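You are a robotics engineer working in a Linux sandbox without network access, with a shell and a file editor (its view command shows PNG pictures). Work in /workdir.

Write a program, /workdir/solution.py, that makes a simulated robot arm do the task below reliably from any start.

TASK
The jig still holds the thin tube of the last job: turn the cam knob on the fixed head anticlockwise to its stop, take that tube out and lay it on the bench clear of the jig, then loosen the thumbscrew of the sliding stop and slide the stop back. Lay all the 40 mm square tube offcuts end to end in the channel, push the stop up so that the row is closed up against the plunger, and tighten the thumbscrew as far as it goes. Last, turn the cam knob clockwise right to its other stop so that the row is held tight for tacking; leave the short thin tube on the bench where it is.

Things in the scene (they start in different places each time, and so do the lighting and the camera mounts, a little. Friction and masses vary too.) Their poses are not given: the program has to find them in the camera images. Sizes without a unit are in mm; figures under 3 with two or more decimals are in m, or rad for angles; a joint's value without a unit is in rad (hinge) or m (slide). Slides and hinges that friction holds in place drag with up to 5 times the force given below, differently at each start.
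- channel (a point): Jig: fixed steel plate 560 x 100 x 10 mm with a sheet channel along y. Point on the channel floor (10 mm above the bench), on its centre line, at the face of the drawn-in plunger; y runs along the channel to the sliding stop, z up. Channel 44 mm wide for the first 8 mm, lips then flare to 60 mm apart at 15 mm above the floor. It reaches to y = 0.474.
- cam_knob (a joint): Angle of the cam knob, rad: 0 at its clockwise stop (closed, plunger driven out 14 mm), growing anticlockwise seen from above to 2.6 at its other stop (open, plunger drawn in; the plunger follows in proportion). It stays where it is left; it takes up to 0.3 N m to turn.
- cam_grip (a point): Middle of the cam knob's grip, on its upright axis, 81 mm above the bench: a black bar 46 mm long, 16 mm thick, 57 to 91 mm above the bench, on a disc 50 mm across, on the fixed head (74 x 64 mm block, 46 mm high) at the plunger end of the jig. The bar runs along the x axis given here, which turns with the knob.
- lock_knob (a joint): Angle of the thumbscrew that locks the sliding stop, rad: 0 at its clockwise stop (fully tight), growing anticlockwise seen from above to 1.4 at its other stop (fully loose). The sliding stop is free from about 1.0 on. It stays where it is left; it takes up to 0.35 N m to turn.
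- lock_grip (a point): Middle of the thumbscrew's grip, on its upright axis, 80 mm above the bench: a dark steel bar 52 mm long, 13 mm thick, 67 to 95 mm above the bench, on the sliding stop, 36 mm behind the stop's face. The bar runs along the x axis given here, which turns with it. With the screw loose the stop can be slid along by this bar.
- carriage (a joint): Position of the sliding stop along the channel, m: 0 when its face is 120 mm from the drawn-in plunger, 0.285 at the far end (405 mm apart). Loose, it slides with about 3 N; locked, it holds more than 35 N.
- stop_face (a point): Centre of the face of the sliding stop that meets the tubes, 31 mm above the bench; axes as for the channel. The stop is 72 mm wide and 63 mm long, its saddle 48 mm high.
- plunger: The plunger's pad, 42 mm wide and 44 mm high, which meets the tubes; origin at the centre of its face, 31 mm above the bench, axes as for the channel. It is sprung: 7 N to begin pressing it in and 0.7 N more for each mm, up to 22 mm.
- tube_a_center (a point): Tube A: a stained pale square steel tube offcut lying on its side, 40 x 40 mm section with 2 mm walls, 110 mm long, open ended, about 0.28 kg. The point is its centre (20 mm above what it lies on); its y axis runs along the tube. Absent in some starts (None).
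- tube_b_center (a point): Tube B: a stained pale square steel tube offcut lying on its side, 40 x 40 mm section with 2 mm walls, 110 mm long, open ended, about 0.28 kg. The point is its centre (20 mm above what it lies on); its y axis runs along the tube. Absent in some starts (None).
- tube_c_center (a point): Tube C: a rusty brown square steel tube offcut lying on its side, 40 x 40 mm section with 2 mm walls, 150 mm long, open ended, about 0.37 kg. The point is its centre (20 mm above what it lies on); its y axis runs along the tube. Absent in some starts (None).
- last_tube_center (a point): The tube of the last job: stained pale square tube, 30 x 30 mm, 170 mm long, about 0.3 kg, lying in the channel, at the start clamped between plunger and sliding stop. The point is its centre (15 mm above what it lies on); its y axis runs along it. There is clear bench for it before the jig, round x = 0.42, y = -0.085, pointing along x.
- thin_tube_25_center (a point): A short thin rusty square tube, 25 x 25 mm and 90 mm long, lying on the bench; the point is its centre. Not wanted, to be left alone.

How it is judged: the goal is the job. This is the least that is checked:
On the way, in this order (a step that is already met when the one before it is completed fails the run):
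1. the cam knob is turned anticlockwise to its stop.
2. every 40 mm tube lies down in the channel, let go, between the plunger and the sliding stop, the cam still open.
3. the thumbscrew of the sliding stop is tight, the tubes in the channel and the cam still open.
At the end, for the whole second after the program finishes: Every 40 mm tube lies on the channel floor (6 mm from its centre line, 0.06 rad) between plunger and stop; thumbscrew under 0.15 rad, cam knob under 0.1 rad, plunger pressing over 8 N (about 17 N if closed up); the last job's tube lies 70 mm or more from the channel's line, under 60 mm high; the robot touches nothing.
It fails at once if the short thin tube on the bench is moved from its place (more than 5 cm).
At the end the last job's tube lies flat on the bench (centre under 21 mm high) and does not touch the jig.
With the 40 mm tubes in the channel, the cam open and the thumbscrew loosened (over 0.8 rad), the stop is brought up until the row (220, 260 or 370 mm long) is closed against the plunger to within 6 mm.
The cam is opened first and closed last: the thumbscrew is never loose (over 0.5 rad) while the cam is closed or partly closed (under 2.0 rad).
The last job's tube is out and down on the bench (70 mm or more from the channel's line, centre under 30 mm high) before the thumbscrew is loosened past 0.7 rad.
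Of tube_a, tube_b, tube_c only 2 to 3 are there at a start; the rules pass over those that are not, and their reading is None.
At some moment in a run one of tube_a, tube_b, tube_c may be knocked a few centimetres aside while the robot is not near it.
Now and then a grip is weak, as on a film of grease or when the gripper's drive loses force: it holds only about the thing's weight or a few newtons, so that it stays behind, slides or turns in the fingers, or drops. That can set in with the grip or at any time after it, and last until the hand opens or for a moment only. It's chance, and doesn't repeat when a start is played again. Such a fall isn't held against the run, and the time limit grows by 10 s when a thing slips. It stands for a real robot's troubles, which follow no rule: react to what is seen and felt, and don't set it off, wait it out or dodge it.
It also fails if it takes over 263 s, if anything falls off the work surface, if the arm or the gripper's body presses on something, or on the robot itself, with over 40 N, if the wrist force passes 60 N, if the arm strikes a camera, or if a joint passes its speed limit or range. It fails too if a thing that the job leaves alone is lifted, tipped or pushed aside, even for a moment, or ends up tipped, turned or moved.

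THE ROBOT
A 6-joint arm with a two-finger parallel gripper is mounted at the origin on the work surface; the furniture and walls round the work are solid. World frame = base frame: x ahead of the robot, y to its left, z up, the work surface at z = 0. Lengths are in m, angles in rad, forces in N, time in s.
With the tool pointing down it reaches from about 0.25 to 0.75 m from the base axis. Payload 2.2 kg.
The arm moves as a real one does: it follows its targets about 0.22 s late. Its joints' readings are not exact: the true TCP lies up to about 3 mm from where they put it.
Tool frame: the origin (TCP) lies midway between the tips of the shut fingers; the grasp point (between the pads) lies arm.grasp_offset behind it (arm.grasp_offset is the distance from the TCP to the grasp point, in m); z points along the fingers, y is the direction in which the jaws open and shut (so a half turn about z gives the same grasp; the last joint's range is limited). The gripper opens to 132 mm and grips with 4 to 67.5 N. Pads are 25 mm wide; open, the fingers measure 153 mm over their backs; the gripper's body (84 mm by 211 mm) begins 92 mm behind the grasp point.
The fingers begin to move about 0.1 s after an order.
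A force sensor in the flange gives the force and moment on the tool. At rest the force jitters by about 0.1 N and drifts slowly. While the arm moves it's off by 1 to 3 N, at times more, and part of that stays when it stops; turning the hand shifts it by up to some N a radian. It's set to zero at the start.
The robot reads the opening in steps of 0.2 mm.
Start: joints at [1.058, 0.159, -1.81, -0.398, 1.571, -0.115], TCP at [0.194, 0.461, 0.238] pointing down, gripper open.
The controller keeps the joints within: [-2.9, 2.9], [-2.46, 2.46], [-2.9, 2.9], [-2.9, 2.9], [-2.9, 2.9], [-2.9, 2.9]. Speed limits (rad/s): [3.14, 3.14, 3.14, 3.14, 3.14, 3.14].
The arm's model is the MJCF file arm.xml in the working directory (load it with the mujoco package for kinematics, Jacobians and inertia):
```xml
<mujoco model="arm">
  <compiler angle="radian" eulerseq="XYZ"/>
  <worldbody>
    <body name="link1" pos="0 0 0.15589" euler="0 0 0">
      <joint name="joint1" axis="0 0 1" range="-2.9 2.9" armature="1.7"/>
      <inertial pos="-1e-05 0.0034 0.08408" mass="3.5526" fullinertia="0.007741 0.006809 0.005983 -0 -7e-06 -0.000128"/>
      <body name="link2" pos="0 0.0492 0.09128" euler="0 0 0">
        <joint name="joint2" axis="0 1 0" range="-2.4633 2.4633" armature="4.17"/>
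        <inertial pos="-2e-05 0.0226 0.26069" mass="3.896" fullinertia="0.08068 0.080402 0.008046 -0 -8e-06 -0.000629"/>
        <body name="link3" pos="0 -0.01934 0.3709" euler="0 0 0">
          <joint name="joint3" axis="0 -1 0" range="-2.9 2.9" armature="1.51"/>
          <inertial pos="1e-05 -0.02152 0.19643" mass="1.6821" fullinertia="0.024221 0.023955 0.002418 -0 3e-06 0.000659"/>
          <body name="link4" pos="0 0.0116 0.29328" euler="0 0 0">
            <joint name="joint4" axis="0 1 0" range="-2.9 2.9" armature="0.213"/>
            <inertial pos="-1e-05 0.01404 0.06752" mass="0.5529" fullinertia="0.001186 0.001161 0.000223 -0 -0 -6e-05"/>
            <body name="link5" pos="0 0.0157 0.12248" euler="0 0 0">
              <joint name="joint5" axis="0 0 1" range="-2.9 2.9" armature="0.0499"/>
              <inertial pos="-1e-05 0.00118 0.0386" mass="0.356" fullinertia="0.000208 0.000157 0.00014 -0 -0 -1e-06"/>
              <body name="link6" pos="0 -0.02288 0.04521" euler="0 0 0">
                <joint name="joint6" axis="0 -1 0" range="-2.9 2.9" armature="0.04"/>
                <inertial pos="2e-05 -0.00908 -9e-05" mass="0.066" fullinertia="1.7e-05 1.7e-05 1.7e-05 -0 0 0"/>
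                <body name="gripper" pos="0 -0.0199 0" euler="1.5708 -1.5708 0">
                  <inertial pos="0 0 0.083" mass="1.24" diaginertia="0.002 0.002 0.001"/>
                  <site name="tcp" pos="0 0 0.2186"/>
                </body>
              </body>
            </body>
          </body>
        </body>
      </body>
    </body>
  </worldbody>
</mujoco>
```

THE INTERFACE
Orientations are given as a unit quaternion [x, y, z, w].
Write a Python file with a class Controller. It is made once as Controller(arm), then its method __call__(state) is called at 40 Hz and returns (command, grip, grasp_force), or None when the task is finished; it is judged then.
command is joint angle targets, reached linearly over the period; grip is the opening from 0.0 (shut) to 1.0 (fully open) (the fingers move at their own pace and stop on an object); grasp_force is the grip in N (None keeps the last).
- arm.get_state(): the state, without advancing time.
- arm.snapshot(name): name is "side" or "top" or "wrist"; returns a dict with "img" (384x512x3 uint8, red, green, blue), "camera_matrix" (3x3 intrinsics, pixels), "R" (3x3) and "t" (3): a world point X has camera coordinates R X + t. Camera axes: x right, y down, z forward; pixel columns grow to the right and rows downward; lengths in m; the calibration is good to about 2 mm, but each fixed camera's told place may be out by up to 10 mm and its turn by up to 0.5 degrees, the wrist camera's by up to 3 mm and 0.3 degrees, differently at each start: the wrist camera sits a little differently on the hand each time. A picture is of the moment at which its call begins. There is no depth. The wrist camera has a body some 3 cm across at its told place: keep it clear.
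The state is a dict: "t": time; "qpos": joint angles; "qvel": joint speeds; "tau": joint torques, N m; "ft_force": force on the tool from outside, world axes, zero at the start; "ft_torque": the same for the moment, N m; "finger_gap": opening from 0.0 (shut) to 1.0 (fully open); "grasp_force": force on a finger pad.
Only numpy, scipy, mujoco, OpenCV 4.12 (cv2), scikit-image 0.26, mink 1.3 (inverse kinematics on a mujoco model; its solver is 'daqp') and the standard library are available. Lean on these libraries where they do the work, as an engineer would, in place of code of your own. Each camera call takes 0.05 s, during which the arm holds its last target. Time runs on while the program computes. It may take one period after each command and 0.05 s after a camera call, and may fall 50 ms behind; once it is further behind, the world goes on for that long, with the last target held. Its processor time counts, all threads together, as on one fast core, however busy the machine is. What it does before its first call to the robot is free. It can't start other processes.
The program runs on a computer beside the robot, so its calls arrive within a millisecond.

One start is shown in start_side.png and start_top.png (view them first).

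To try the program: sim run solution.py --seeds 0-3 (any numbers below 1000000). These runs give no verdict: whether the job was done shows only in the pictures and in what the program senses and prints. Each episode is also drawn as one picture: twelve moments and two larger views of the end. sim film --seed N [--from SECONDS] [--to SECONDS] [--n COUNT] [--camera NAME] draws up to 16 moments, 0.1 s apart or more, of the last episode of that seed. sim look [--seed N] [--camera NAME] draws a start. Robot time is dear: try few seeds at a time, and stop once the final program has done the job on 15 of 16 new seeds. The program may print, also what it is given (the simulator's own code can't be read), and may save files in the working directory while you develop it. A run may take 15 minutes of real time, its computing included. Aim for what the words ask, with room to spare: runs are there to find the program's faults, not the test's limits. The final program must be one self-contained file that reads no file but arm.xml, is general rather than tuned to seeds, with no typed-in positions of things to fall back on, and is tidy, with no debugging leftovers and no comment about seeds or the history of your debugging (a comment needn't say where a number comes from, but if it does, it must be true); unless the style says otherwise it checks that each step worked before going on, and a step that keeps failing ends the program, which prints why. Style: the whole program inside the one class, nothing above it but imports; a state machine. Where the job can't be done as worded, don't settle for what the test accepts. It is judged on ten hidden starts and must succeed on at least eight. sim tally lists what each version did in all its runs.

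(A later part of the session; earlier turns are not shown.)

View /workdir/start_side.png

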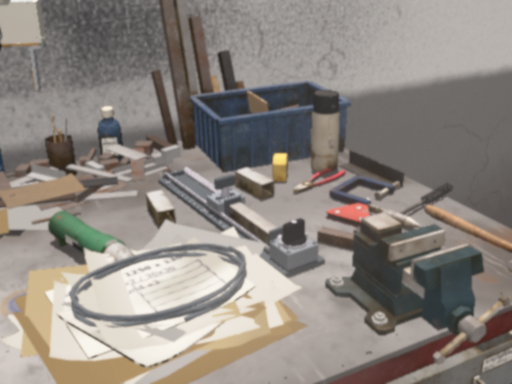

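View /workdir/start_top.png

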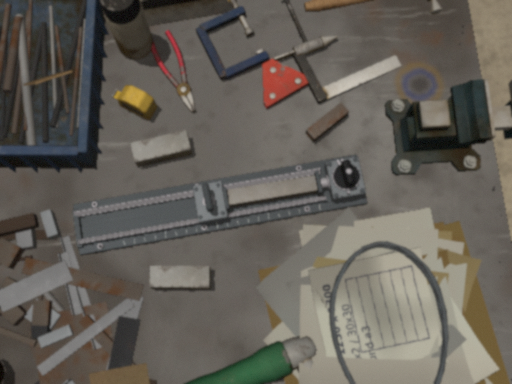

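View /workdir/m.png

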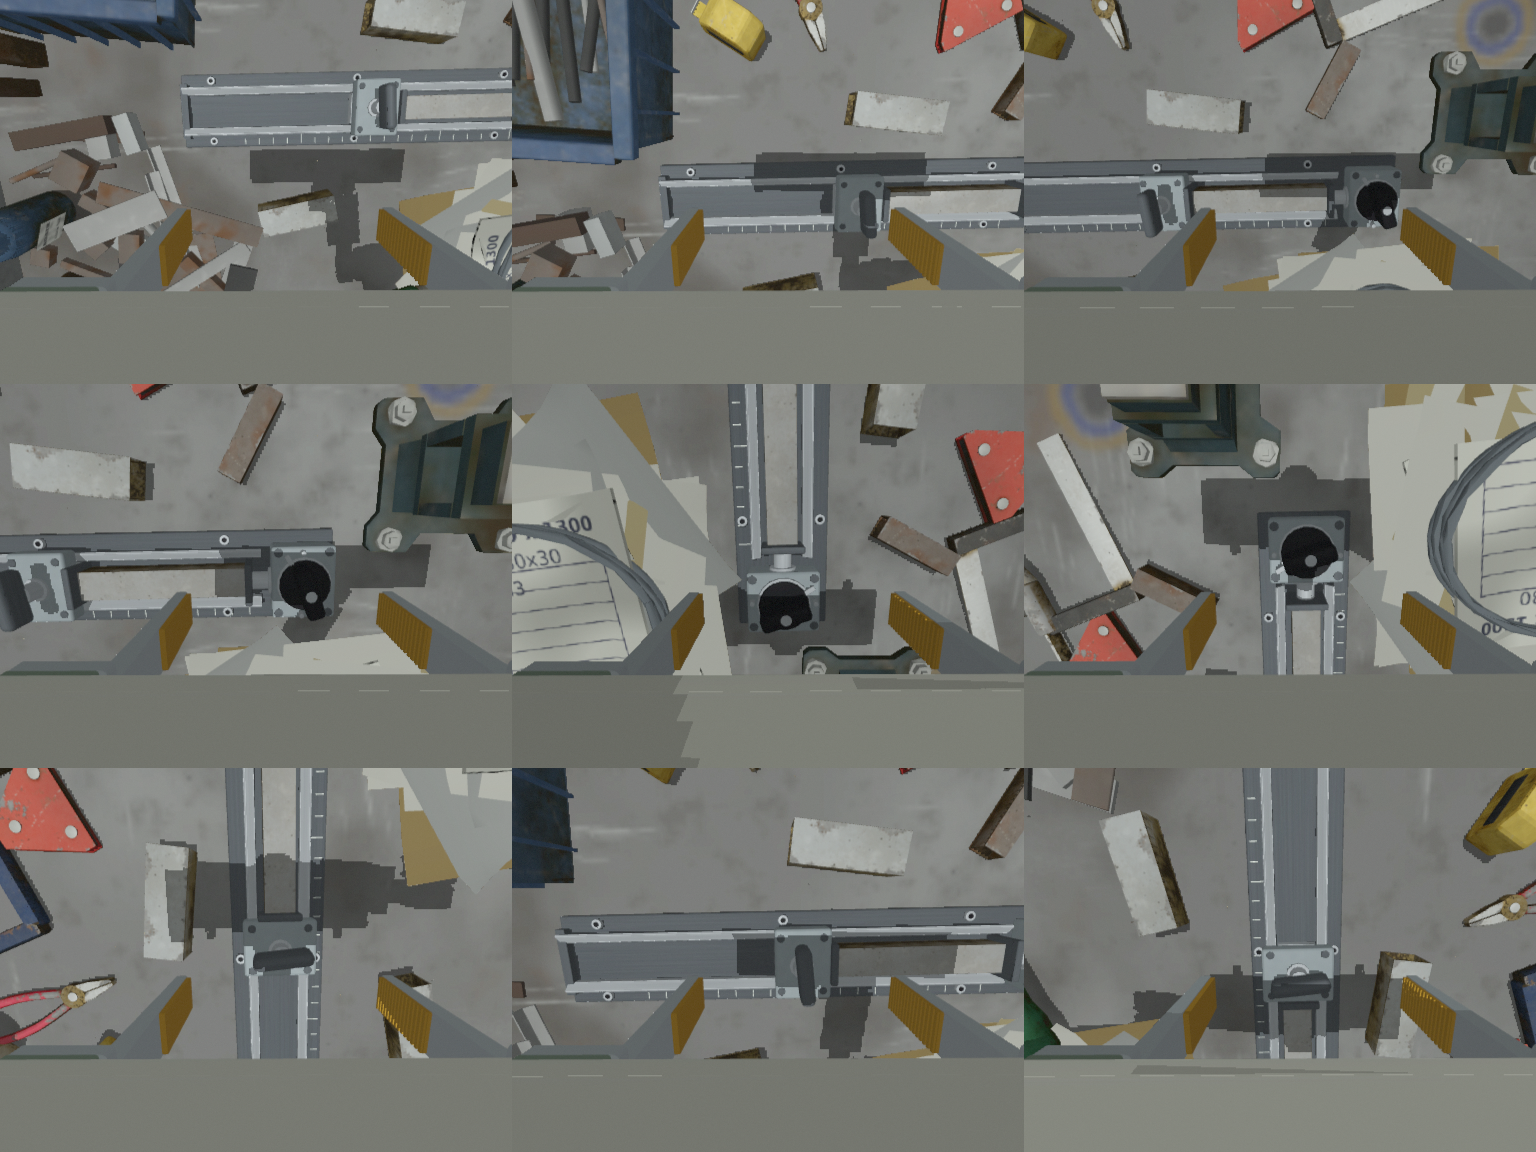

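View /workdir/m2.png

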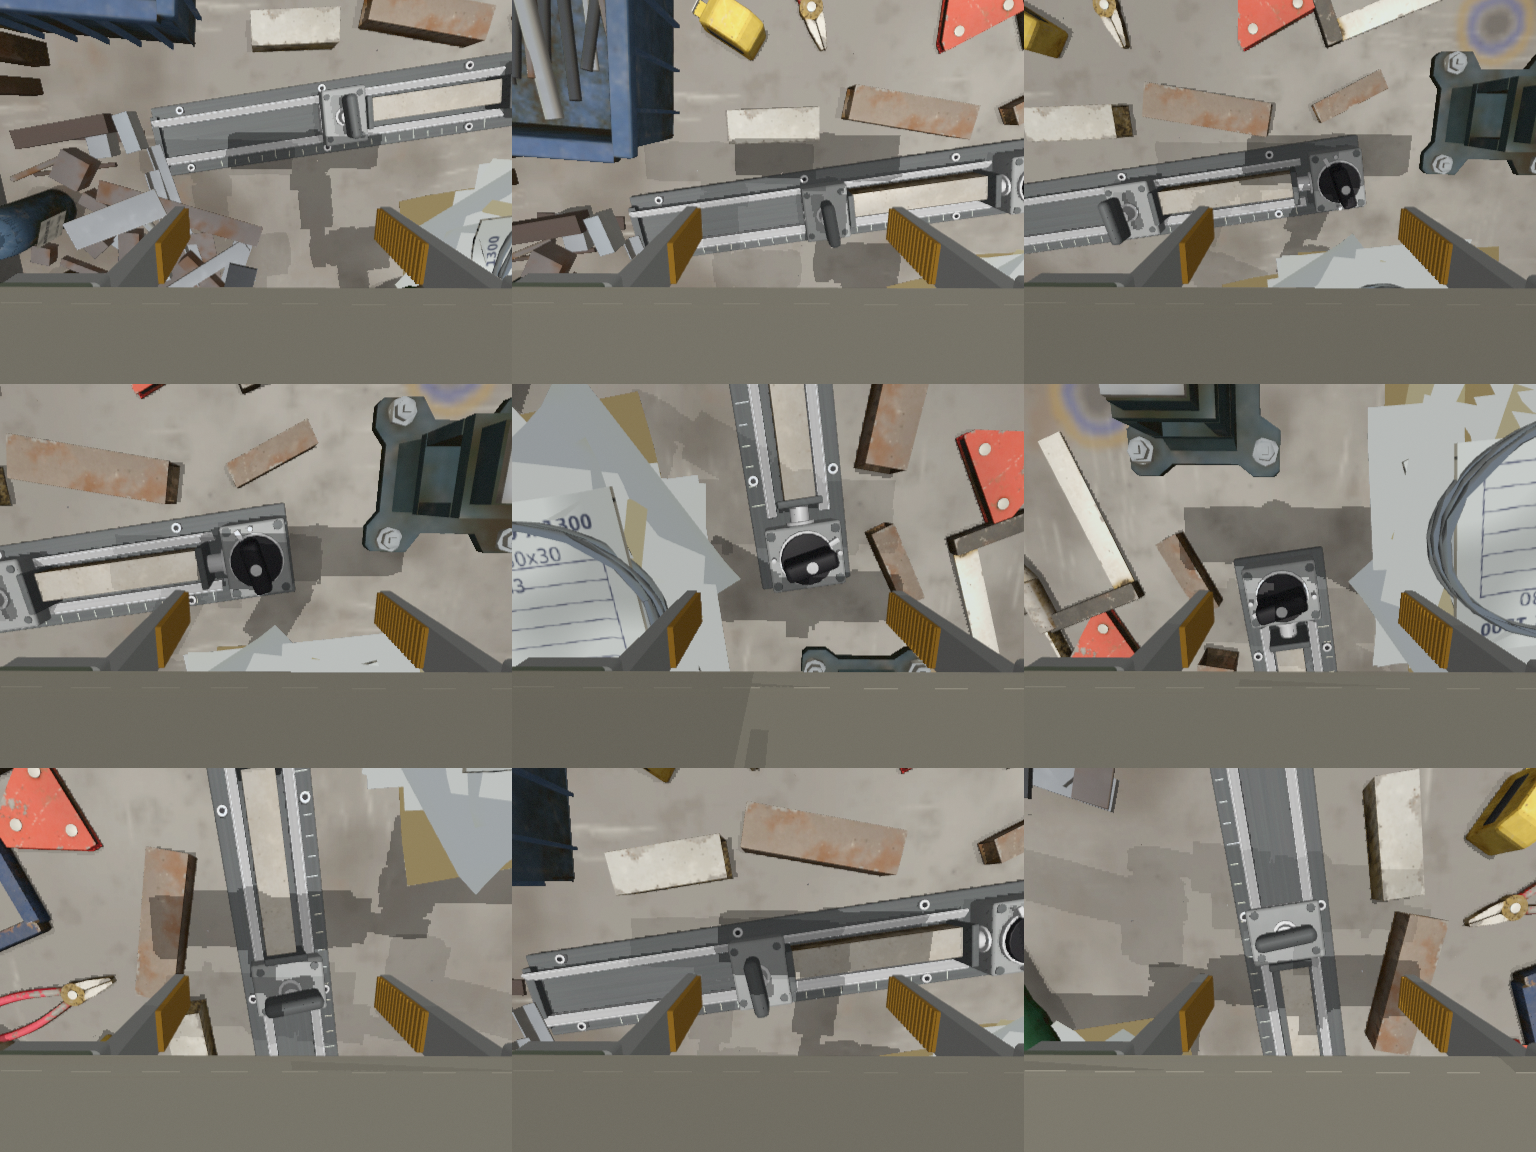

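```bash
cd /workdir; cat > dev/k2.py <<'E'
import numpy as np,pickle,mujoco,cv2
from scipy.optimize import least_squares
from scipy.spatial.transform import Rotation as Rot
np.set_printoptions(precision=4,suppress=True,linewidth=150)
m=mujoco.MjModel.from_xml_path('arm.xml');D=mujoco.MjData(m)
def fk(q):
    D.qpos[:]=q;mujoco.mj_kinematics(m,D);return D.site_xpos[0].copy(),D.site_xmat[0].reshape(3,3).copy()
def ortho(c,z,x0,x1,y0,y1,s):
    A=np.array([[0,-s,x1],[-s,0,y1],[0,0,z],[0,0,1]])
    H=c['camera_matrix']@np.c_[c['R'],c['t']]@A
    return cv2.warpPerspective(c['img'],H,(int((y1-y0)/s),int((x1-x0)/s)),flags=cv2.INTER_CUBIC|cv2.WARP_INVERSE_MAP)
for f,out in (('data/s1_595.pkl','m.png'),('data/s1_1611.pkl','m2.png')):
    d=pickle.load(open(f,'rb'))
    W=[s for s in d['shots'] if s['name']=='wrist']
    for w in W:
        p,R=fk(w['st']['qpos']); print(R.T@(-w['R'].T@w['t']-p), Rot.from_matrix(w['R']@R).as_rotvec())
    print(W[0]['camera_matrix'])
    cv2.imwrite(out,np.vstack([ortho(W[i],0.012,0.5,0.68,-0.36,0.3,0.0005)[:,:,::-1] for i in (0,3,7)]))
E
python3 dev/k2.py; python3 -c "
import cv2,numpy as np,pickle
o=[]
for f in ('data/s1_595.pkl','data/s1_1611.pkl'):
    W=[s['img'][:,:,::-1] for s in pickle.load(open(f,'rb'))['shots'] if s['name']=='wrist']
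    o.append(np.hstack([cv2.resize(W[i][y:y+120,x:x+120],None,fx=3,fy=3,interpolation=cv2.INTER_CUBIC) for i,x,y in ((3,215,130),(4,220,140),(7,210,140),(8,215,140))]))
cv2.imwrite('m2.png',np.vstack(o))"
```

View /workdir/m.png

View /workdir/m2.png

```text
[ 0.0736 -0.017  -0.1992] [ 0.1842  0.1834 -1.5633]
[ 0.0736 -0.017  -0.1992] [ 0.1842  0.1834 -1.5633]
[ 0.0736 -0.017  -0.1992] [ 0.1842  0.1834 -1.5633]
[ 0.0736 -0.017  -0.1992] [ 0.1842  0.1834 -1.5633]
[ 0.0736 -0.017  -0.1992] [ 0.1842  0.1834 -1.5633]
[ 0.0736 -0.017  -0.1992] [ 0.1842  0.1834 -1.5633]
[ 0.0736 -0.017  -0.1992] [ 0.1842  0.1834 -1.5633]
[ 0.0736 -0.017  -0.1992] [ 0.1842  0.1834 -1.5633]
[ 0.0736 -0.017  -0.1992] [ 0.1842  0.1834 -1.5633]
[[292.9481   0.     258.3896]
 [  0.     292.9481 185.7601]
 [  0.       0.       1.    ]]
[ 0.0736 -0.017  -0.1992] [ 0.1842  0.1834 -1.5633]
[ 0.0736 -0.017  -0.1992] [ 0.1842  0.1834 -1.5633]
[ 0.0736 -0.017  -0.1992] [ 0.1842  0.1834 -1.5633]
[ 0.0736 -0.017  -0.1992] [ 0.1842  0.1834 -1.5633]
[ 0.0736 -0.017  -0.1992] [ 0.1842  0.1834 -1.5633]
[ 0.0736 -0.017  -0.1992] [ 0.1842  0.1834 -1.5634]
[ 0.0736 -0.017  -0.1992] [ 0.1843  0.1834 -1.5633]
[ 0.0736 -0.017  -0.1992] [ 0.1842  0.1834 -1.5633]
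[ 0.0736 -0.017  -0.1992] [ 0.1842  0.1834 -1.5633]
[[292.9481   0.     258.3896]
 [  0.     292.9481 185.7601]
 [  0.       0.       1.    ]]
```

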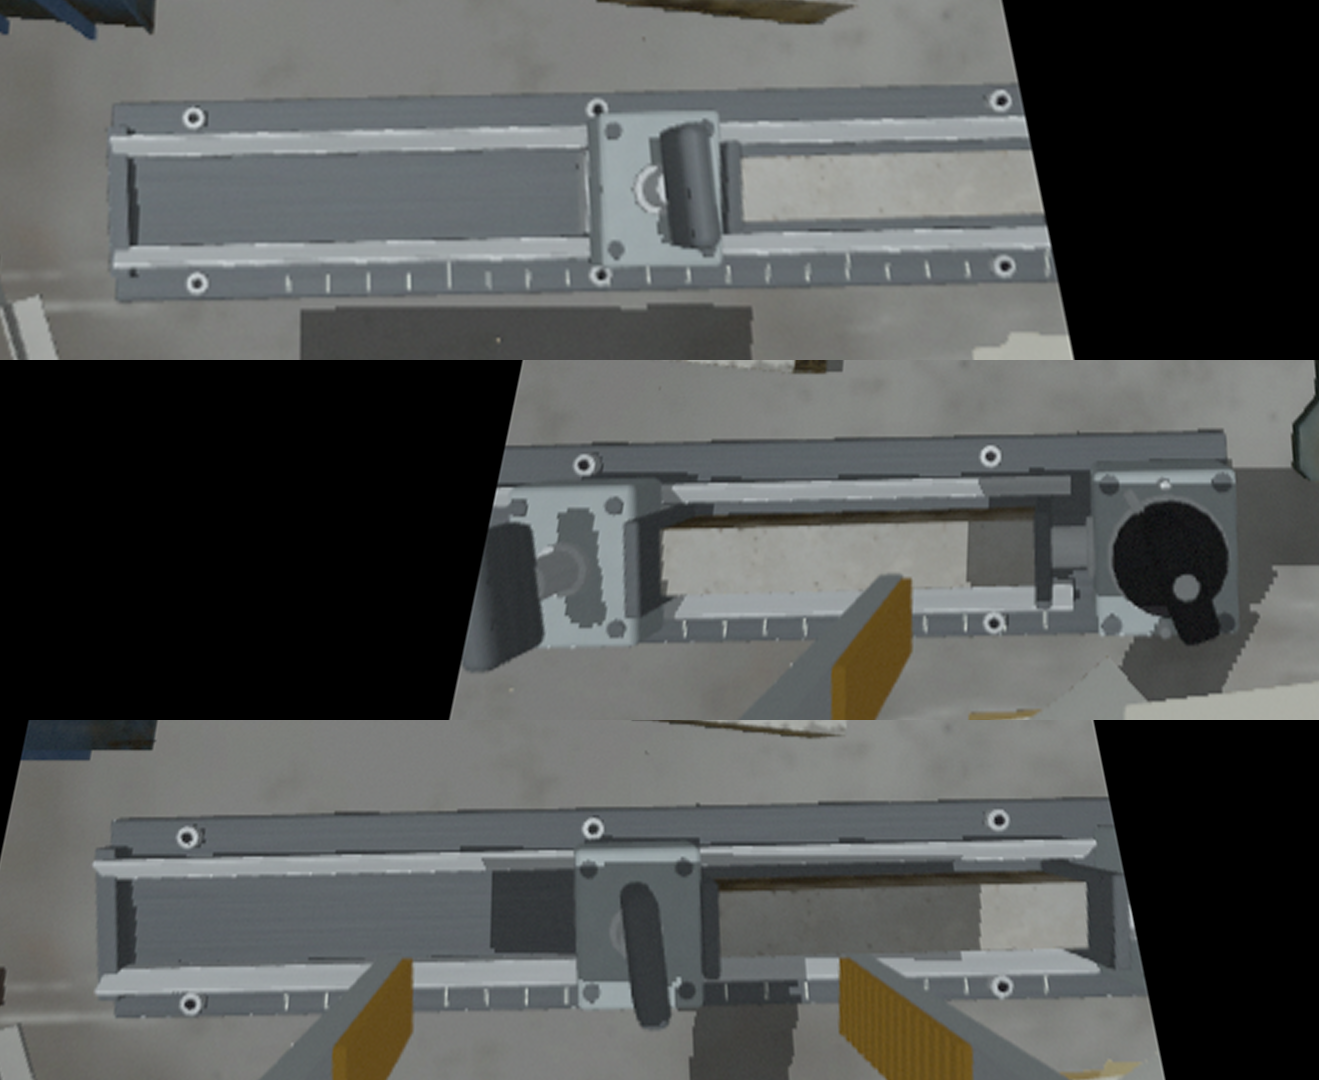

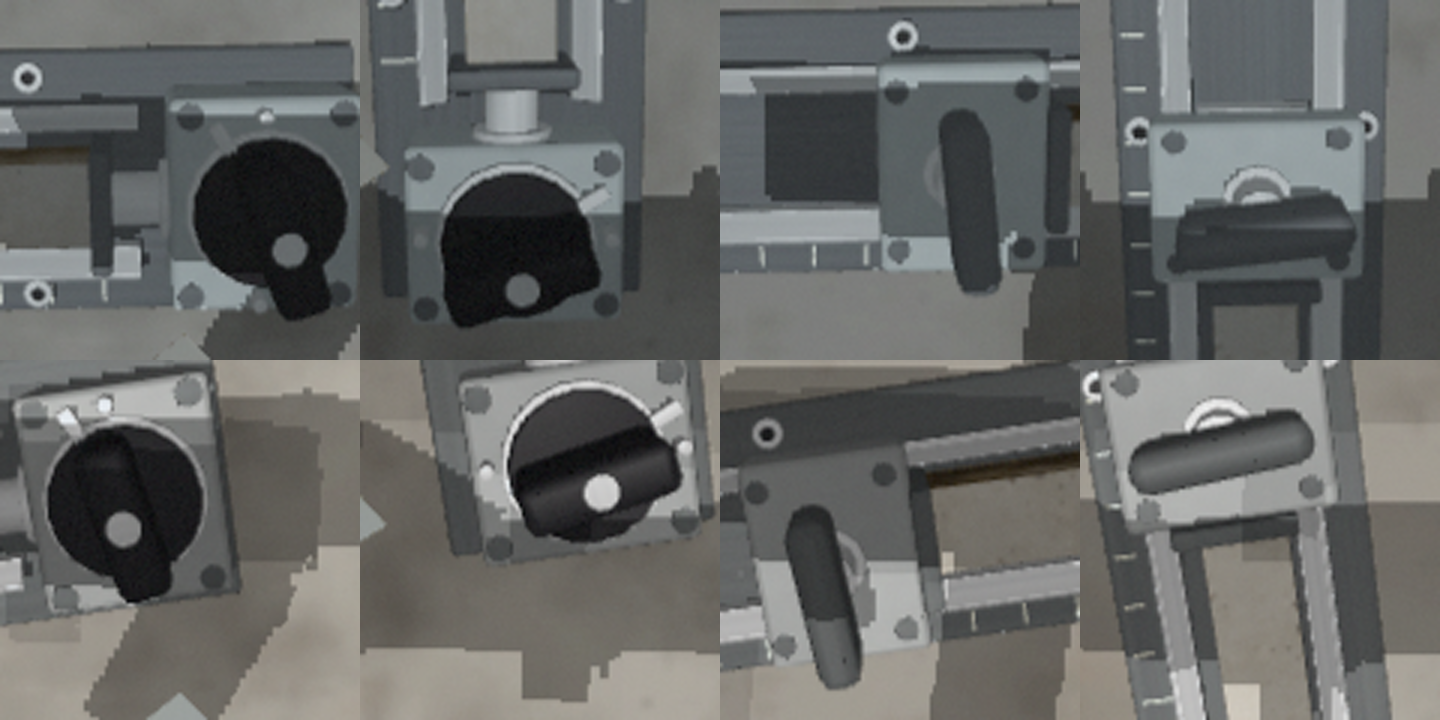

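```bash
cd /workdir; cat > dev/ba.py <<'E'
import numpy as np,pickle,mujoco,cv2
from scipy.optimize import least_squares
from scipy.spatial.transform import Rotation as Rot
np.set_printoptions(precision=4,suppress=True,linewidth=150)
m=mujoco.MjModel.from_xml_path('arm.xml');D=mujoco.MjData(m)
def fk(q):
    D.qpos[:]=q;mujoco.mj_kinematics(m,D);T=np.eye(4);T[:3,3]=D.site_xpos[0];T[:3,:3]=D.site_xmat[0].reshape(3,3);return T
def ext(c):
    T=np.eye(4);T[:3,:3]=c['R'];T[:3,3]=c['t'];return T
def se3(v):
    T=np.eye(4);T[:3,:3]=Rot.from_rotvec(v[3:]).as_matrix();T[:3,3]=v[:3];return T
def J(j): return se3([j[0],j[1],0,0,0,j[2]])
def find(c,E,T,p,rad,tpl,s=0.0004):
    n=int(rad/s)+tpl.shape[0]//2
    A=np.array([[s,0,p[0]-n*s],[0,s,p[1]-n*s],[0,0,p[2]],[0,0,1]])
    H=c['camera_matrix']@(E@T)[:3]@A
    o=cv2.warpPerspective(np.log(c['img'].mean(2).astype('f4')+10),H,(2*n+1,2*n+1),flags=cv2.INTER_CUBIC|cv2.WARP_INVERSE_MAP)
    r=cv2.matchTemplate(o,tpl,cv2.TM_CCOEFF_NORMED);_,v,_,l=cv2.minMaxLoc(r)
    u=H@np.array([l[0]+tpl.shape[0]//2,l[1]+tpl.shape[0]//2,1]);return u[:2]/u[2],v
def tp(f,R,s=0.0004):
    n=int(R/s);y,x=np.mgrid[-n:n+1,-n:n+1]*s;return cv2.GaussianBlur(f(np.hypot(x,y)).astype('f4'),(0,0),1.5)
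ring=tp(lambda r:np.where(r<.0026,-.6,np.where(r<.0054,1,0)),.007)
dot=tp(lambda r:r<.0045,.007)
res={}
for f,j0 in (('data/s1_595.pkl',[.6,-.225,.025]),('data/s1_1611.pkl',[.612,-.205,.17])):
    d=pickle.load(open(f,'rb'));W=[s for s in d['shots'] if s['name']=='wrist']
    P0=np.array([[sx*.0415,y,.013] for y in (.03,.2325,.435) for sx in (-1,1)]+[[0,-.054,.091]])
    obs=[]
    for i,w in enumerate(W):
        for k,p in enumerate(P0):
            u,v=find(w,ext(w),J(j0),p,.02,ring if k<6 else dot)
            if v>.75 and 5<u[0]<507 and 5<u[1]<280: obs.append((i,k,u,v))
    print([(o[0],o[1],round(o[3],2)) for o in obs])
    M=ext(W[0])@fk(W[0]['st']['qpos'])
    for sj in (1e-6,0.002):
        def geo(x):
            return np.array([[sx*x[15],y,x[18]] for y in (.03,.03+x[16],.03+x[17]) for sx in (-1,1)]+[[x[21],x[19],x[20]]])
        def r(x):
            o=[];P=geo(x)
            for i,k,u,v in obs:
                X=W[i]['camera_matrix']@(se3(x[3:9])@M@np.linalg.inv(fk(W[i]['st']['qpos']+x[9:15]))@J(x[:3])@np.r_[P[k],1])[:3]
                o+=list((X[:2]/X[2]-u)/.25)
            return np.r_[o,x[3:6]/.002,x[6:9]/.003,x[9:15]/sj]
        s=least_squares(r,np.r_[j0,np.zeros(12),.0415,.2025,.405,.013,-.054,.091,0],loss='soft_l1',x_scale=.001)
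        x=s.x;print('jig',x[:3],'mount',x[3:9],'dq',x[9:15],'\n geo',x[15:],'rms',np.sqrt(np.mean(s.fun[:2*len(obs)]**2))*.25, np.median(abs(s.fun[:2*len(obs)]))*.25)
    res[f]=x
    for w in W: w['E']=se3(x[3:9])@M@np.linalg.inv(fk(w['st']['qpos']+x[9:15]))@J(x[:3]); 
    pickle.dump(W,open(f+'.cal','wb'))
E
python3 dev/ba.py
```

```text
[(0, 0, 0.91), (0, 1, 0.91), (0, 2, 0.8), (0, 3, 0.75), (0, 4, 0.96), (0, 5, 0.94), (1, 0, 0.76), (1, 1, 0.91), (1, 3, 0.91), (1, 5, 0.94), (2, 0, 0.82), (2, 1, 0.94), (2, 3, 0.91), (2, 6, 0.91), (3, 0, 0.81), (3, 1, 0.96), (3, 3, 0.93), (3, 6, 0.92), (4, 0, 0.95), (4, 1, 0.96), (4, 6, 0.91), (5, 0, 0.94), (5, 1, 0.95), (5, 6, 0.92), (6, 3, 0.79), (7, 0, 0.8), (7, 1, 0.92), (7, 3, 0.9), (7, 4, 0.83), (7, 5, 0.95), (8, 2, 0.79)]
jig [ 0.5936 -0.2257  0.0296] mount [ 0.0018  0.0004  0.0001 -0.0028 -0.0028  0.0079] dq [-0. -0.  0. -0.  0. -0.] 
 geo [ 0.041   0.1997  0.3993  0.0173 -0.0508  0.0934  0.0001] rms 0.1482822230593607 0.06809731378918116
jig [ 0.5944 -0.2258  0.0294] mount [ 0.0018  0.0009  0.0002 -0.0018 -0.0028  0.0055] dq [-0.      0.0001  0.0009 -0.0009  0.0006 -0.0021] 
 geo [ 0.041   0.1999  0.3998  0.0173 -0.0509  0.0933 -0.    ] rms 0.13957267319410452 0.07285793840617316
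[(0, 0, 0.93), (0, 1, 0.95), (0, 2, 0.78), (0, 3, 0.81), (0, 4, 0.91), (0, 5, 0.92), (1, 1, 0.78), (1, 5, 0.94), (7, 5, 0.89), (8, 3, 0.77)]
jig [ 0.6085 -0.1821  0.1593] mount [ 0.0001 -0.001  -0.0002 -0.0032  0.0006  0.011 ] dq [ 0. -0.  0. -0.  0. -0.] 
 geo [ 0.0411  0.2006  0.401   0.0161 -0.054   0.091   0.    ] rms 0.10461109905858089 0.054697350252141064
jig [ 0.6091 -0.1821  0.1585] mount [ 0.     -0.0006 -0.0001 -0.0025  0.0009  0.0088] dq [-0.     -0.0002  0.0004 -0.0012  0.0003 -0.0014] 
 geo [ 0.0411  0.2007  0.4012  0.0164 -0.054   0.091   0.    ] rms 0.1066737093799939 0.06405382415842098
```

```bash
cd /workdir; cat > dev/k3.py <<'E'
import numpy as np,pickle,cv2
W=pickle.load(open('data/s1_595.pkl.cal','rb'))
def o(i,z,y0,y1,s=.00025):
    A=np.array([[0,-s,.06],[-s,0,y1],[0,0,z+.0013],[0,0,1]])
    H=W[i]['camera_matrix']@W[i]['E'][:3]@A
    im=cv2.warpPerspective(W[i]['img'],H,(int(round((y1-y0)/s)),480),flags=cv2.INTER_CUBIC|cv2.WARP_INVERSE_MAP)[:,:,::-1].copy()
    im=(255*(im/255)**.7).astype('u1')
    for y in np.arange(np.ceil(y0*100),y1*100):
        u=int(round((y1-y/100)/s));cv2.line(im,(u,225),(u,255),(0,0,255),1);cv2.putText(im,'%d'%y,(u-8,20),0,.4,(0,255,255));cv2.line(im,(u,25),(u,60),(0,0,255),1)
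    return im
cv2.imwrite('m.png',np.vstack([np.hstack([o(0,.01,.38,.5),o(3,.01,-.1,.02),o(4,.046,-.1,.02)]),np.hstack([o(4,.053,-.05,.07),o(7,.048,.16,.28),o(6,.048,.16,.28)]),np.hstack([o(3,.04,-.05,.07),o(7,.095,.16,.28),o(7,.04,.16,.28)])]))
E
python3 dev/k3.py
```

View /workdir/m.png

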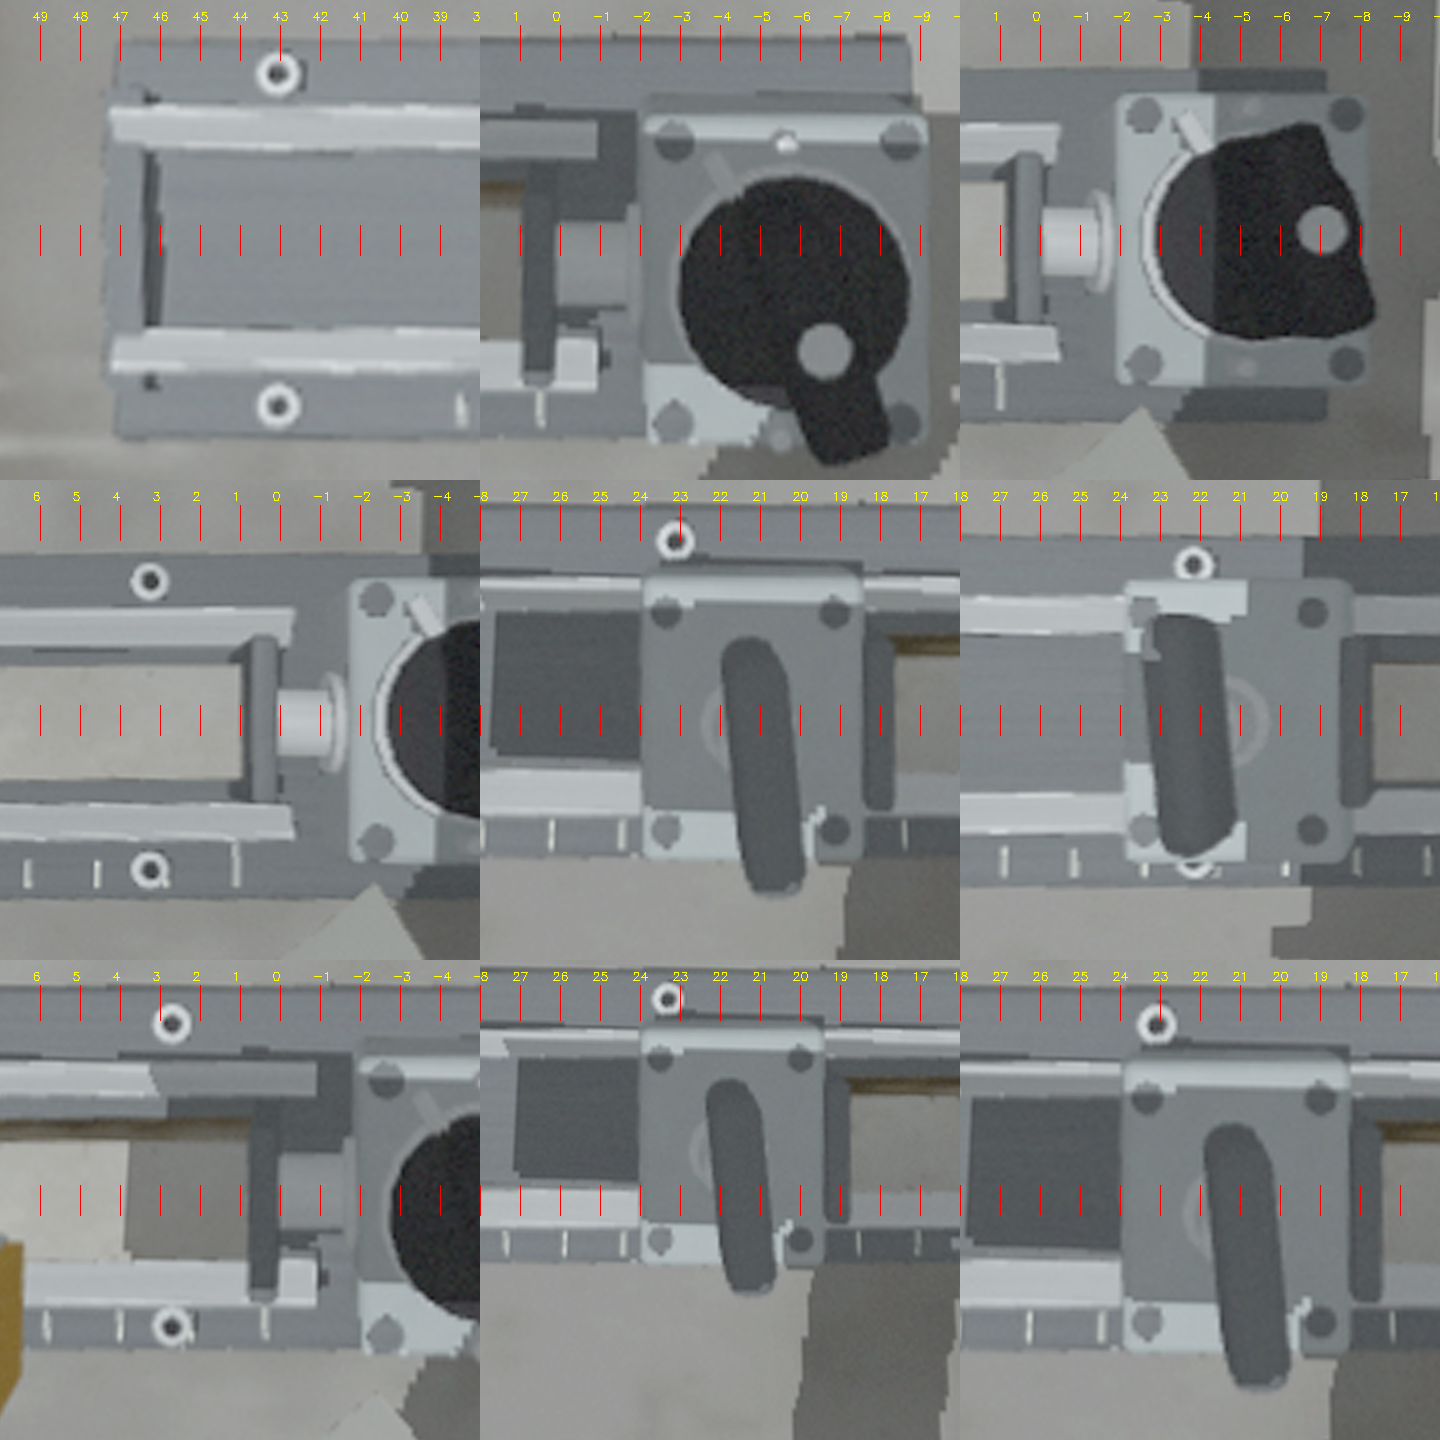

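```bash
cd /workdir; cat dev/base.py > dev/probe2.py; cat >> dev/probe2.py <<'E'
class Controller(Base):
    NAME='s2'
    def rep(s,n):
        st=s.st;p,R=s.fk(st['qpos'])
        print('%s t%.2f'%(n,st['t']),'cmd',np.round(s.pose,4),'err',np.round((p-s.pose[:3])*1000,2),'yaw %.3f'%np.arctan2(R[1,0],R[0,0]),'F',np.round(st['ft_force']-s.f0,1),'M',np.round(st['ft_torque']-s.m0,2),'gap %.1f'%(st['finger_gap']*132),'gf %.1f'%st['grasp_force'])
    def zero(s): s.f0=s.st['ft_force'].copy(); s.m0=s.st['ft_torque'].copy()
    def run(s):
        s.shot('top'); yield
        jy=.0294; J=lambda x,y:np.array([.5944+x*np.cos(jy)-y*np.sin(jy),-.2258+x*np.sin(jy)+y*np.cos(jy)])
        c=J(0,-.0509)
        s.grip=.045/.132
        yield from s.move([.5,.1,.24,.25]); yield from s.move([*c,.13,.25]); yield from s.wait(.5); s.shot('wrist')
        yield from s.move([*c,.068,.25],v=.1); yield from s.wait(.5); s.zero(); s.rep('down'); s.shot('wrist')
        s.grip=0; s.force=67
        for i in range(8): yield from s.wait(.1); s.rep('close')
        s.shot('wrist')
        for d in ([0,.001,0,0],[0,-.002,0,0],[0,.001,0,0],[.001,0,0,0],[-.001,0,0,0],[0,0,.001,0],[0,0,-.001,0]):
            s.pose=s.pose+d
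            for i in range(3): yield from s.wait(.2); s.rep('step')
        for i in range(20):
            for k in range(4): s.pose[3]-=.004; yield
            if i%2: s.rep('cw')
        for i in range(15):
            for k in range(4): s.pose[3]+=.025; yield
            s.rep('ccw')
        yield from s.wait(.5); s.rep('end'); s.grip=.045/.132; yield from s.wait(.6); s.rep('open')
        a=s.pose[3]
        yield from s.move([*c,.11,a]); yield from s.move([*c,.11,a-np.pi],w=2); yield from s.move([*c,.068,a-np.pi],v=.1); yield from s.wait(.5); s.zero()
        s.grip=0; yield from s.wait(.8); s.rep('close')
        while s.pose[3]<2.45-np.pi: s.pose[3]+=.025; yield
        for i in range(16):
            for k in range(4): s.pose[3]+=.004; yield
            s.rep('ccw')
        yield from s.wait(.5); s.rep('end'); s.grip=.045/.132; yield from s.wait(.6); s.rep('open')
        yield from s.move([*c,.13,s.pose[3]]); s.grip=1
        yield from s.move([*J(-.07,0),.1,0]); yield from s.wait(.6); s.shot('wrist')
        yield from s.move([*J(0,-.03),.12,1.57]); yield from s.wait(.6); s.shot('wrist')
E
sim run dev/probe2.py --seeds 0; ls data
```

```text
seed 0: ran (29.97 s)
  peaks (forces smoothed over 0.04 s; joint_speed as a share of its limit): {'wrist_N': 42.57, 'joint_speed': 0.63}
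  printed:
    down t6.40 cmd [ 0.5959 -0.2767  0.068   0.25  ] err [ 0.1  -0.07  0.36] yaw 0.250 F [0. 0. 0.] M [0. 0. 0.] gap 45.0 gf 0.0
    close t6.55 cmd [ 0.5959 -0.2767  0.068   0.25  ] err [ 0.06 -0.05  0.17] yaw 0.250 F [0.  0.  0.2] M [ 0.    0.01 -0.01] gap 45.0 gf 0.0
    close t6.65 cmd [ 0.5959 -0.2767  0.068   0.25  ] err [ 0.04 -0.03  0.1 ] yaw 0.250 F [-0.   0.1 -0. ] M [ 0.    0.01 -0.  ] gap 27.5 gf 0.0
    close t6.75 cmd [ 0.5959 -0.2767  0.068   0.25  ] err [0.23 0.44 0.06] yaw 0.251 F [0.4 4.1 3. ] M [0.85 0.03 0.02] gap 15.8 gf 66.3
    close t6.85 cmd [ 0.5959 -0.2767  0.068   0.25  ] err [0.22 0.45 0.05] yaw 0.251 F [0.2 3.9 2.5] M [0.78 0.02 0.03] gap 15.8 gf 66.3
    close t6.95 cmd [ 0.5959 -0.2767  0.068   0.25  ] err [0.22 0.44 0.05] yaw 0.251 F [-0.3  4.3  2.6] M [ 0.85 -0.01  0.03] gap 15.8 gf 66.3
    close t7.05 cmd [ 0.5959 -0.2767  0.068   0.25  ] err [0.22 0.44 0.06] yaw 0.251 F [-0.   4.   2.5] M [ 0.86 -0.    0.03] gap 15.8 gf 66.3
    close t7.15 cmd [ 0.5959 -0.2767  0.068   0.25  ] err [0.23 0.44 0.06] yaw 0.251 F [-0.3  4.1  2.1] M [ 0.87 -0.    0.03] gap 15.8 gf 66.3
    close t7.25 cmd [ 0.5959 -0.2767  0.068   0.25  ] err [0.22 0.44 0.05] yaw 0.251 F [0.1 4.7 2.1] M [ 1.01 -0.1   0.03] gap 15.8 gf 66.3
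    step t7.50 cmd [ 0.5959 -0.2757  0.068   0.25  ] err [ 0.22 -0.57  0.05] yaw 0.251 F [1.  5.2 2.3] M [ 1.21 -0.26  0.01] gap 15.8 gf 66.3
    step t7.70 cmd [ 0.5959 -0.2757  0.068   0.25  ] err [ 0.22 -0.58  0.03] yaw 0.251 F [0.2 5.9 5. ] M [ 1.33 -0.07  0.01] gap 15.8 gf 66.3
    step t7.90 cmd [ 0.5959 -0.2757  0.068   0.25  ] err [ 0.22 -0.58  0.03] yaw 0.251 F [0.  6.2 4.9] M [ 1.34 -0.05  0.02] gap 15.8 gf 66.3
    step t8.10 cmd [ 0.5959 -0.2777  0.068   0.25  ] err [0.23 1.42 0.04] yaw 0.251 F [0.5 6.5 5.3] M [ 1.35 -0.04  0.02] gap 15.8 gf 66.3
    step t8.30 cmd [ 0.5959 -0.2777  0.068   0.25  ] err [0.23 1.42 0.03] yaw 0.251 F [0.5 6.2 4.8] M [ 1.36 -0.05  0.02] gap 15.8 gf 66.3
    step t8.50 cmd [ 0.5959 -0.2777  0.068   0.25  ] err [0.23 1.42 0.03] yaw 0.251 F [0.5 6.3 5. ] M [ 1.34 -0.05  0.02] gap 15.8 gf 66.3
    step t8.70 cmd [ 0.5959 -0.2767  0.068   0.25  ] err [0.23 0.42 0.04] yaw 0.251 F [0.4 6.2 5. ] M [ 1.34 -0.05  0.02] gap 15.8 gf 66.3
    step t8.90 cmd [ 0.5959 -0.2767  0.068   0.25  ] err [0.23 0.41 0.04] yaw 0.251 F [-0.   6.1  4.9] M [ 1.34 -0.04  0.02] gap 15.8 gf 66.3
    step t9.10 cmd [ 0.5959 -0.2767  0.068   0.25  ] err [0.23 0.42 0.03] yaw 0.251 F [0.2 6.4 5.1] M [ 1.35 -0.05  0.01] gap 15.8 gf 66.3
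    step t9.30 cmd [ 0.5969 -0.2767  0.068   0.25  ] err [-0.77  0.42  0.04] yaw 0.251 F [0.3 6.  5.1] M [ 1.34 -0.03  0.01] gap 15.8 gf 66.3
    step t9.50 cmd [ 0.5969 -0.2767  0.068   0.25  ] err [-0.75  0.41 -0.  ] yaw 0.251 F [-2.   7.   9.7] M [1.6  0.43 0.01] gap 15.8 gf 66.3
    step t9.70 cmd [ 0.5969 -0.2767  0.068   0.25  ] err [-0.75  0.4  -0.01] yaw 0.251 F [-1.8  7.  10.1] M [1.61 0.43 0.02] gap 15.8 gf 66.3
    step t9.90 cmd [ 0.5959 -0.2767  0.068   0.25  ] err [ 0.25  0.41 -0.01] yaw 0.251 F [-1.8  7.3  9.8] M [1.6  0.43 0.02] gap 15.8 gf 66.3
    step t10.10 cmd [ 0.5959 -0.2767  0.068   0.25  ] err [ 0.25  0.41 -0.  ] yaw 0.251 F [-1.9  6.9 10.1] M [1.6  0.42 0.01] gap 15.8 gf 66.3
    step t10.30 cmd [ 0.5959 -0.2767  0.068   0.25  ] err [0.25 0.4  0.  ] yaw 0.251 F [-1.7  6.9 10.2] M [1.6  0.42 0.03] gap 15.8 gf 66.3
    step t10.50 cmd [ 0.5959 -0.2767  0.069   0.25  ] err [ 0.26  0.41 -1.  ] yaw 0.251 F [-1.6  7.2 10.2] M [1.6  0.43 0.02] gap 15.8 gf 66.3
    step t10.70 cmd [ 0.5959 -0.2767  0.069   0.25  ] err [ 0.25  0.41 -1.  ] yaw 0.251 F [-1.5  7.2  9.9] M [1.6  0.43 0.01] gap 15.8 gf 66.3
    step t10.90 cmd [ 0.5959 -0.2767  0.069   0.25  ] err [ 0.25  0.4  -1.  ] yaw 0.251 F [-1.6  7.2 10.2] M [1.6  0.42 0.02] gap 15.8 gf 66.3
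    step t11.10 cmd [ 0.5959 -0.2767  0.068   0.25  ] err [0.25 0.41 0.  ] yaw 0.251 F [-1.7  6.8 10.1] M [1.6  0.42 0.02] gap 15.8 gf 66.3
    step t11.30 cmd [ 0.5959 -0.2767  0.068   0.25  ] err [ 0.25  0.41 -0.01] yaw 0.251 F [-1.6  7.  10.1] M [1.6  0.43 0.03] gap 15.8 gf 66.3
    step t11.50 cmd [ 0.5959 -0.2767  0.068   0.25  ] err [ 0.26  0.4  -0.  ] yaw 0.251 F [-1.9  7.3  9.9] M [1.6  0.43 0.02] gap 15.8 gf 66.3
    cw t11.70 cmd [ 0.5959 -0.2767  0.068   0.218 ] err [ 0.25  0.4  -0.  ] yaw 0.245 F [-1.8  6.4  9.8] M [1.55 0.42 0.16] gap 15.8 gf 66.3
    cw t11.90 cmd [ 0.5959 -0.2767  0.068   0.186 ] err [0.25 0.39 0.  ] yaw 0.220 F [-0.8  5.9  9.6] M [1.46 0.34 0.18] gap 15.8 gf 66.3
    cw t12.10 cmd [ 0.5959 -0.2767  0.068   0.154 ] err [0.25 0.38 0.  ] yaw 0.190 F [-1.1  5.3  9.2] M [1.36 0.27 0.18] gap 15.8 gf 66.3
    cw t12.30 cmd [ 0.5959 -0.2767  0.068   0.122 ] err [0.25 0.36 0.01] yaw 0.158 F [-0.8  5.6  8.9] M [1.34 0.13 0.18] gap 15.8 gf 66.3
    cw t12.50 cmd [ 0.5959 -0.2767  0.068   0.09  ] err [0.25 0.34 0.01] yaw 0.126 F [0.4 4.9 9.1] M [1.24 0.04 0.17] gap 15.8 gf 66.3
    cw t12.70 cmd [ 0.5959 -0.2767  0.068   0.058 ] err [0.24 0.32 0.  ] yaw 0.094 F [0.5 3.7 8.6] M [ 1.13 -0.01  0.17] gap 15.8 gf 66.3
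    cw t12.90 cmd [ 0.5959 -0.2767  0.068   0.026 ] err [0.24 0.3  0.01] yaw 0.062 F [1.  3.8 8.4] M [ 1.13 -0.15  0.17] gap 15.8 gf 66.3
    cw t13.10 cmd [ 0.5959 -0.2767  0.068  -0.006 ] err [0.25 0.27 0.02] yaw 0.030 F [0.4 4.  7.8] M [1.16 0.06 0.17] gap 15.8 gf 66.3
    cw t13.30 cmd [ 0.5959 -0.2767  0.068  -0.038 ] err [0.24 0.26 0.01] yaw -0.001 F [0.7 2.4 7.1] M [ 1.06 -0.02  0.59] gap 15.8 gf 66.5
    cw t13.50 cmd [ 0.5959 -0.2767  0.068  -0.07  ] err [0.24 0.25 0.  ] yaw -0.029 F [0.5 2.6 7.4] M [ 0.99 -0.07  1.81] gap 16.2 gf 68.7
    ccw t13.60 cmd [ 0.5959 -0.2767  0.068   0.03  ] err [0.24 0.25 0.01] yaw -0.037 F [0.5 2.  7.5] M [ 0.94 -0.07  2.08] gap 16.4 gf 69.8
    ccw t13.70 cmd [ 0.5959 -0.2767  0.068   0.13  ] err [0.24 0.25 0.01] yaw -0.012 F [1.1 2.8 7.4] M [ 1.09 -0.1   1.18] gap 16.0 gf 67.1
    ccw t13.80 cmd [ 0.5959 -0.2767  0.068   0.23  ] err [0.25 0.27 0.02] yaw 0.048 F [0.  3.9 9.2] M [ 1.5  -0.08 -0.15] gap 15.8 gf 66.3
    ccw t13.90 cmd [ 0.5959 -0.2767  0.068   0.33  ] err [0.25 0.31 0.01] yaw 0.132 F [-1.2  6.1  9.3] M [ 1.76  0.11 -0.15] gap 15.8 gf 66.3
    ccw t14.00 cmd [ 0.5959 -0.2767  0.068   0.43  ] err [ 0.25  0.37 -0.01] yaw 0.224 F [-1.5  9.3 10.9] M [ 2.08  0.34 -0.14] gap 15.8 gf 66.3
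    ccw t14.10 cmd [ 0.5959 -0.2767  0.068   0.53  ] err [ 0.25  0.41 -0.01] yaw 0.321 F [-3.6 11.3 12.5] M [ 2.43  0.65 -0.16] gap 15.8 gf 66.3
    ccw t14.20 cmd [ 0.5959 -0.2767  0.068   0.63  ] err [ 0.24  0.47 -0.02] yaw 0.419 F [-5.1 13.2 12.2] M [ 2.81  1.02 -0.16] gap 15.8 gf 66.3
    ccw t14.30 cmd [ 0.5959 -0.2767  0.068   0.73  ] err [ 0.24  0.52 -0.03] yaw 0.519 F [-7.2 15.5 13.9] M [ 3.21  1.44 -0.15] gap 15.8 gf 66.3
    ccw t14.40 cmd [ 0.5959 -0.2767  0.068   0.83  ] err [ 0.22  0.56 -0.04] yaw 0.618 F [-9.1 15.9 14.8] M [ 3.6   1.91 -0.14] gap 15.8 gf 66.3
    ccw t14.50 cmd [ 0.5959 -0.2767  0.068   0.93  ] err [ 0.2   0.6  -0.06] yaw 0.718 F [-12.3  20.1  17.5] M [ 4.01  2.45 -0.14] gap 15.8 gf 66.4
    ccw t14.60 cmd [ 0.5959 -0.2767  0.068   1.03  ] err [ 0.18  0.64 -0.06] yaw 0.818 F [-15.5  21.7  18.7] M [ 4.39  3.02 -0.13] gap 15.8 gf 66.4
    ccw t14.70 cmd [ 0.5959 -0.2767  0.068   1.13  ] err [ 0.15  0.67 -0.08] yaw 0.918 F [-18.6  22.9  20. ] M [ 4.78  3.65 -0.12] gap 15.8 gf 66.4
    ccw t14.80 cmd [ 0.5959 -0.2767  0.068   1.23  ] err [ 0.13  0.71 -0.09] yaw 1.018 F [-22.3  24.6  22.9] M [ 5.15  4.3  -0.11] gap 15.8 gf 66.4
    ccw t14.90 cmd [ 0.5959 -0.2767  0.068   1.33  ] err [ 0.07  0.73 -0.1 ] yaw 1.118 F [-24.7  24.9  23.4] M [ 5.27  4.57 -0.11] gap 15.8 gf 66.4
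    ccw t15.00 cmd [ 0.5959 -0.2767  0.068   1.43  ] err [ 0.01  0.75 -0.11] yaw 1.218 F [-26.2  25.5  25. ] M [ 5.37  4.85 -0.1 ] gap 15.8 gf 66.4
    end t15.50 cmd [ 0.5959 -0.2767  0.068   1.43  ] err [-0.11  0.78 -0.14] yaw 1.423 F [-29.9  26.4  28.8] M [ 5.53  5.56 -0.08] gap 15.8 gf 66.4
    open t16.10 cmd [ 0.5959 -0.2767  0.068   1.43  ] err [-0.7  -0.46 -0.68] yaw 1.429 F [-8.4  5.6  0.5] M [0.17 0.32 0.07] gap 45.0 gf 0.0
    close t20.77 cmd [ 0.5959 -0.2767  0.068  -1.7116] err [-0.4  -0.32  0.05] yaw -1.713 F [-11.3   3.8  13.2] M [ 0.88  2.72 -0.06] gap 15.8 gf 66.9
    ccw t21.90 cmd [ 0.5959 -0.2767  0.068  -0.6706] err [-0.   -0.13  0.12] yaw -0.807 F [6.8 5.8 4.8] M [ 0.5  -0.12 -0.14] gap 15.8 gf 66.9
    ccw t22.00 cmd [ 0.5959 -0.2767  0.068  -0.6546] err [ 0.02 -0.1   0.12] yaw -0.740 F [7.7 6.7 4.7] M [ 0.53 -0.27 -0.13] gap 15.8 gf 66.9
    ccw t22.10 cmd [ 0.5959 -0.2767  0.068  -0.6386] err [ 0.03 -0.08  0.12] yaw -0.698 F [8.3 6.  4.6] M [ 0.49 -0.28 -0.13] gap 15.8 gf 66.9
    ccw t22.20 cmd [ 0.5959 -0.2767  0.068  -0.6226] err [ 0.04 -0.07  0.12] yaw -0.669 F [8.8 7.  3.4] M [ 0.54 -0.35 -0.13] gap 15.8 gf 66.9
    ccw t22.30 cmd [ 0.5959 -0.2767  0.068  -0.6066] err [ 0.05 -0.06  0.12] yaw -0.647 F [9.2 7.7 3.7] M [ 0.58 -0.4  -0.13] gap 15.8 gf 66.9
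    ccw t22.40 cmd [ 0.5959 -0.2767  0.068  -0.5906] err [ 0.05 -0.05  0.12] yaw -0.627 F [9.  7.8 3.8] M [ 0.61 -0.43 -0.12] gap 15.8 gf 66.9
    ccw t22.50 cmd [ 0.5959 -0.2767  0.068  -0.5746] err [ 0.06 -0.04  0.12] yaw -0.610 F [9.4 7.7 3.8] M [ 0.63 -0.45 -0.13] gap 15.8 gf 66.9
    ccw t22.60 cmd [ 0.5959 -0.2767  0.068  -0.5586] err [ 0.06 -0.03  0.11] yaw -0.593 F [9.  8.1 3.9] M [ 0.65 -0.46 -0.13] gap 15.8 gf 66.9
    ccw t22.70 cmd [ 0.5959 -0.2767  0.068  -0.5426] err [ 0.07 -0.03  0.13] yaw -0.577 F [9.8 8.3 3.5] M [ 0.68 -0.51 -0.12] gap 15.8 gf 66.9
    ccw t22.80 cmd [ 0.5959 -0.2767  0.068  -0.5266] err [ 0.07 -0.02  0.12] yaw -0.561 F [10.   8.8  3.4] M [ 0.72 -0.53 -0.12] gap 15.8 gf 66.9
    ccw t22.90 cmd [ 0.5959 -0.2767  0.068  -0.5106] err [ 0.08 -0.01  0.12] yaw -0.544 F [10.   9.   3.8] M [ 0.75 -0.54 -0.12] gap 15.8 gf 66.9
    ccw t23.00 cmd [ 0.5959 -0.2767  0.068  -0.4946] err [ 0.08 -0.01  0.13] yaw -0.528 F [10.1  8.8  3.8] M [ 0.84 -0.64 -0.12] gap 15.8 gf 66.9
    ccw t23.10 cmd [ 0.5959 -0.2767  0.068  -0.4786] err [ 0.08 -0.01  0.13] yaw -0.515 F [10.5 10.4  3.9] M [ 1.09 -0.69 -1.31] gap 15.8 gf 67.2
    ccw t23.20 cmd [ 0.5959 -0.2767  0.068  -0.4626] err [ 0.08 -0.01  0.12] yaw -0.501 F [10.2 11.3  3.8] M [ 1.28 -0.75 -2.19] gap 15.8 gf 68.4
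    ccw t23.30 cmd [ 0.5959 -0.2767  0.068  -0.4466] err [ 0.13 -0.04  0.14] yaw -0.485 F [15.4  9.1  0.8] M [ 0.63 -1.95 -2.13] gap 16.0 gf 69.1
    ccw t23.40 cmd [ 0.5959 -0.2767  0.068  -0.4306] err [ 0.14 -0.05  0.15] yaw -0.470 F [15.8  9.1  0.9] M [ 0.73 -1.88 -2.6 ] gap 16.2 gf 71.1
    end t23.90 cmd [ 0.5959 -0.2767  0.068  -0.4306] err [ 0.31 -0.16  0.15] yaw -0.438 F [16.5  9.2  1.5] M [ 0.68 -2.02 -2.8 ] gap 16.8 gf 74.0
    open t24.50 cmd [ 0.5959 -0.2767  0.068  -0.4306] err [-0.33 -0.55 -0.59] yaw -0.430 F [8.3 7.1 0. ] M [ 0.25 -0.3   0.04] gap 45.0 gf 0.0
seed 0 drawn, picture: /workdir/pics/film_4_0.png
1 run
p0.pkl
s1_1611.pkl
s1_1611.pkl.cal
s1_595.pkl
s1_595.pkl.cal
s2_595.pkl
```

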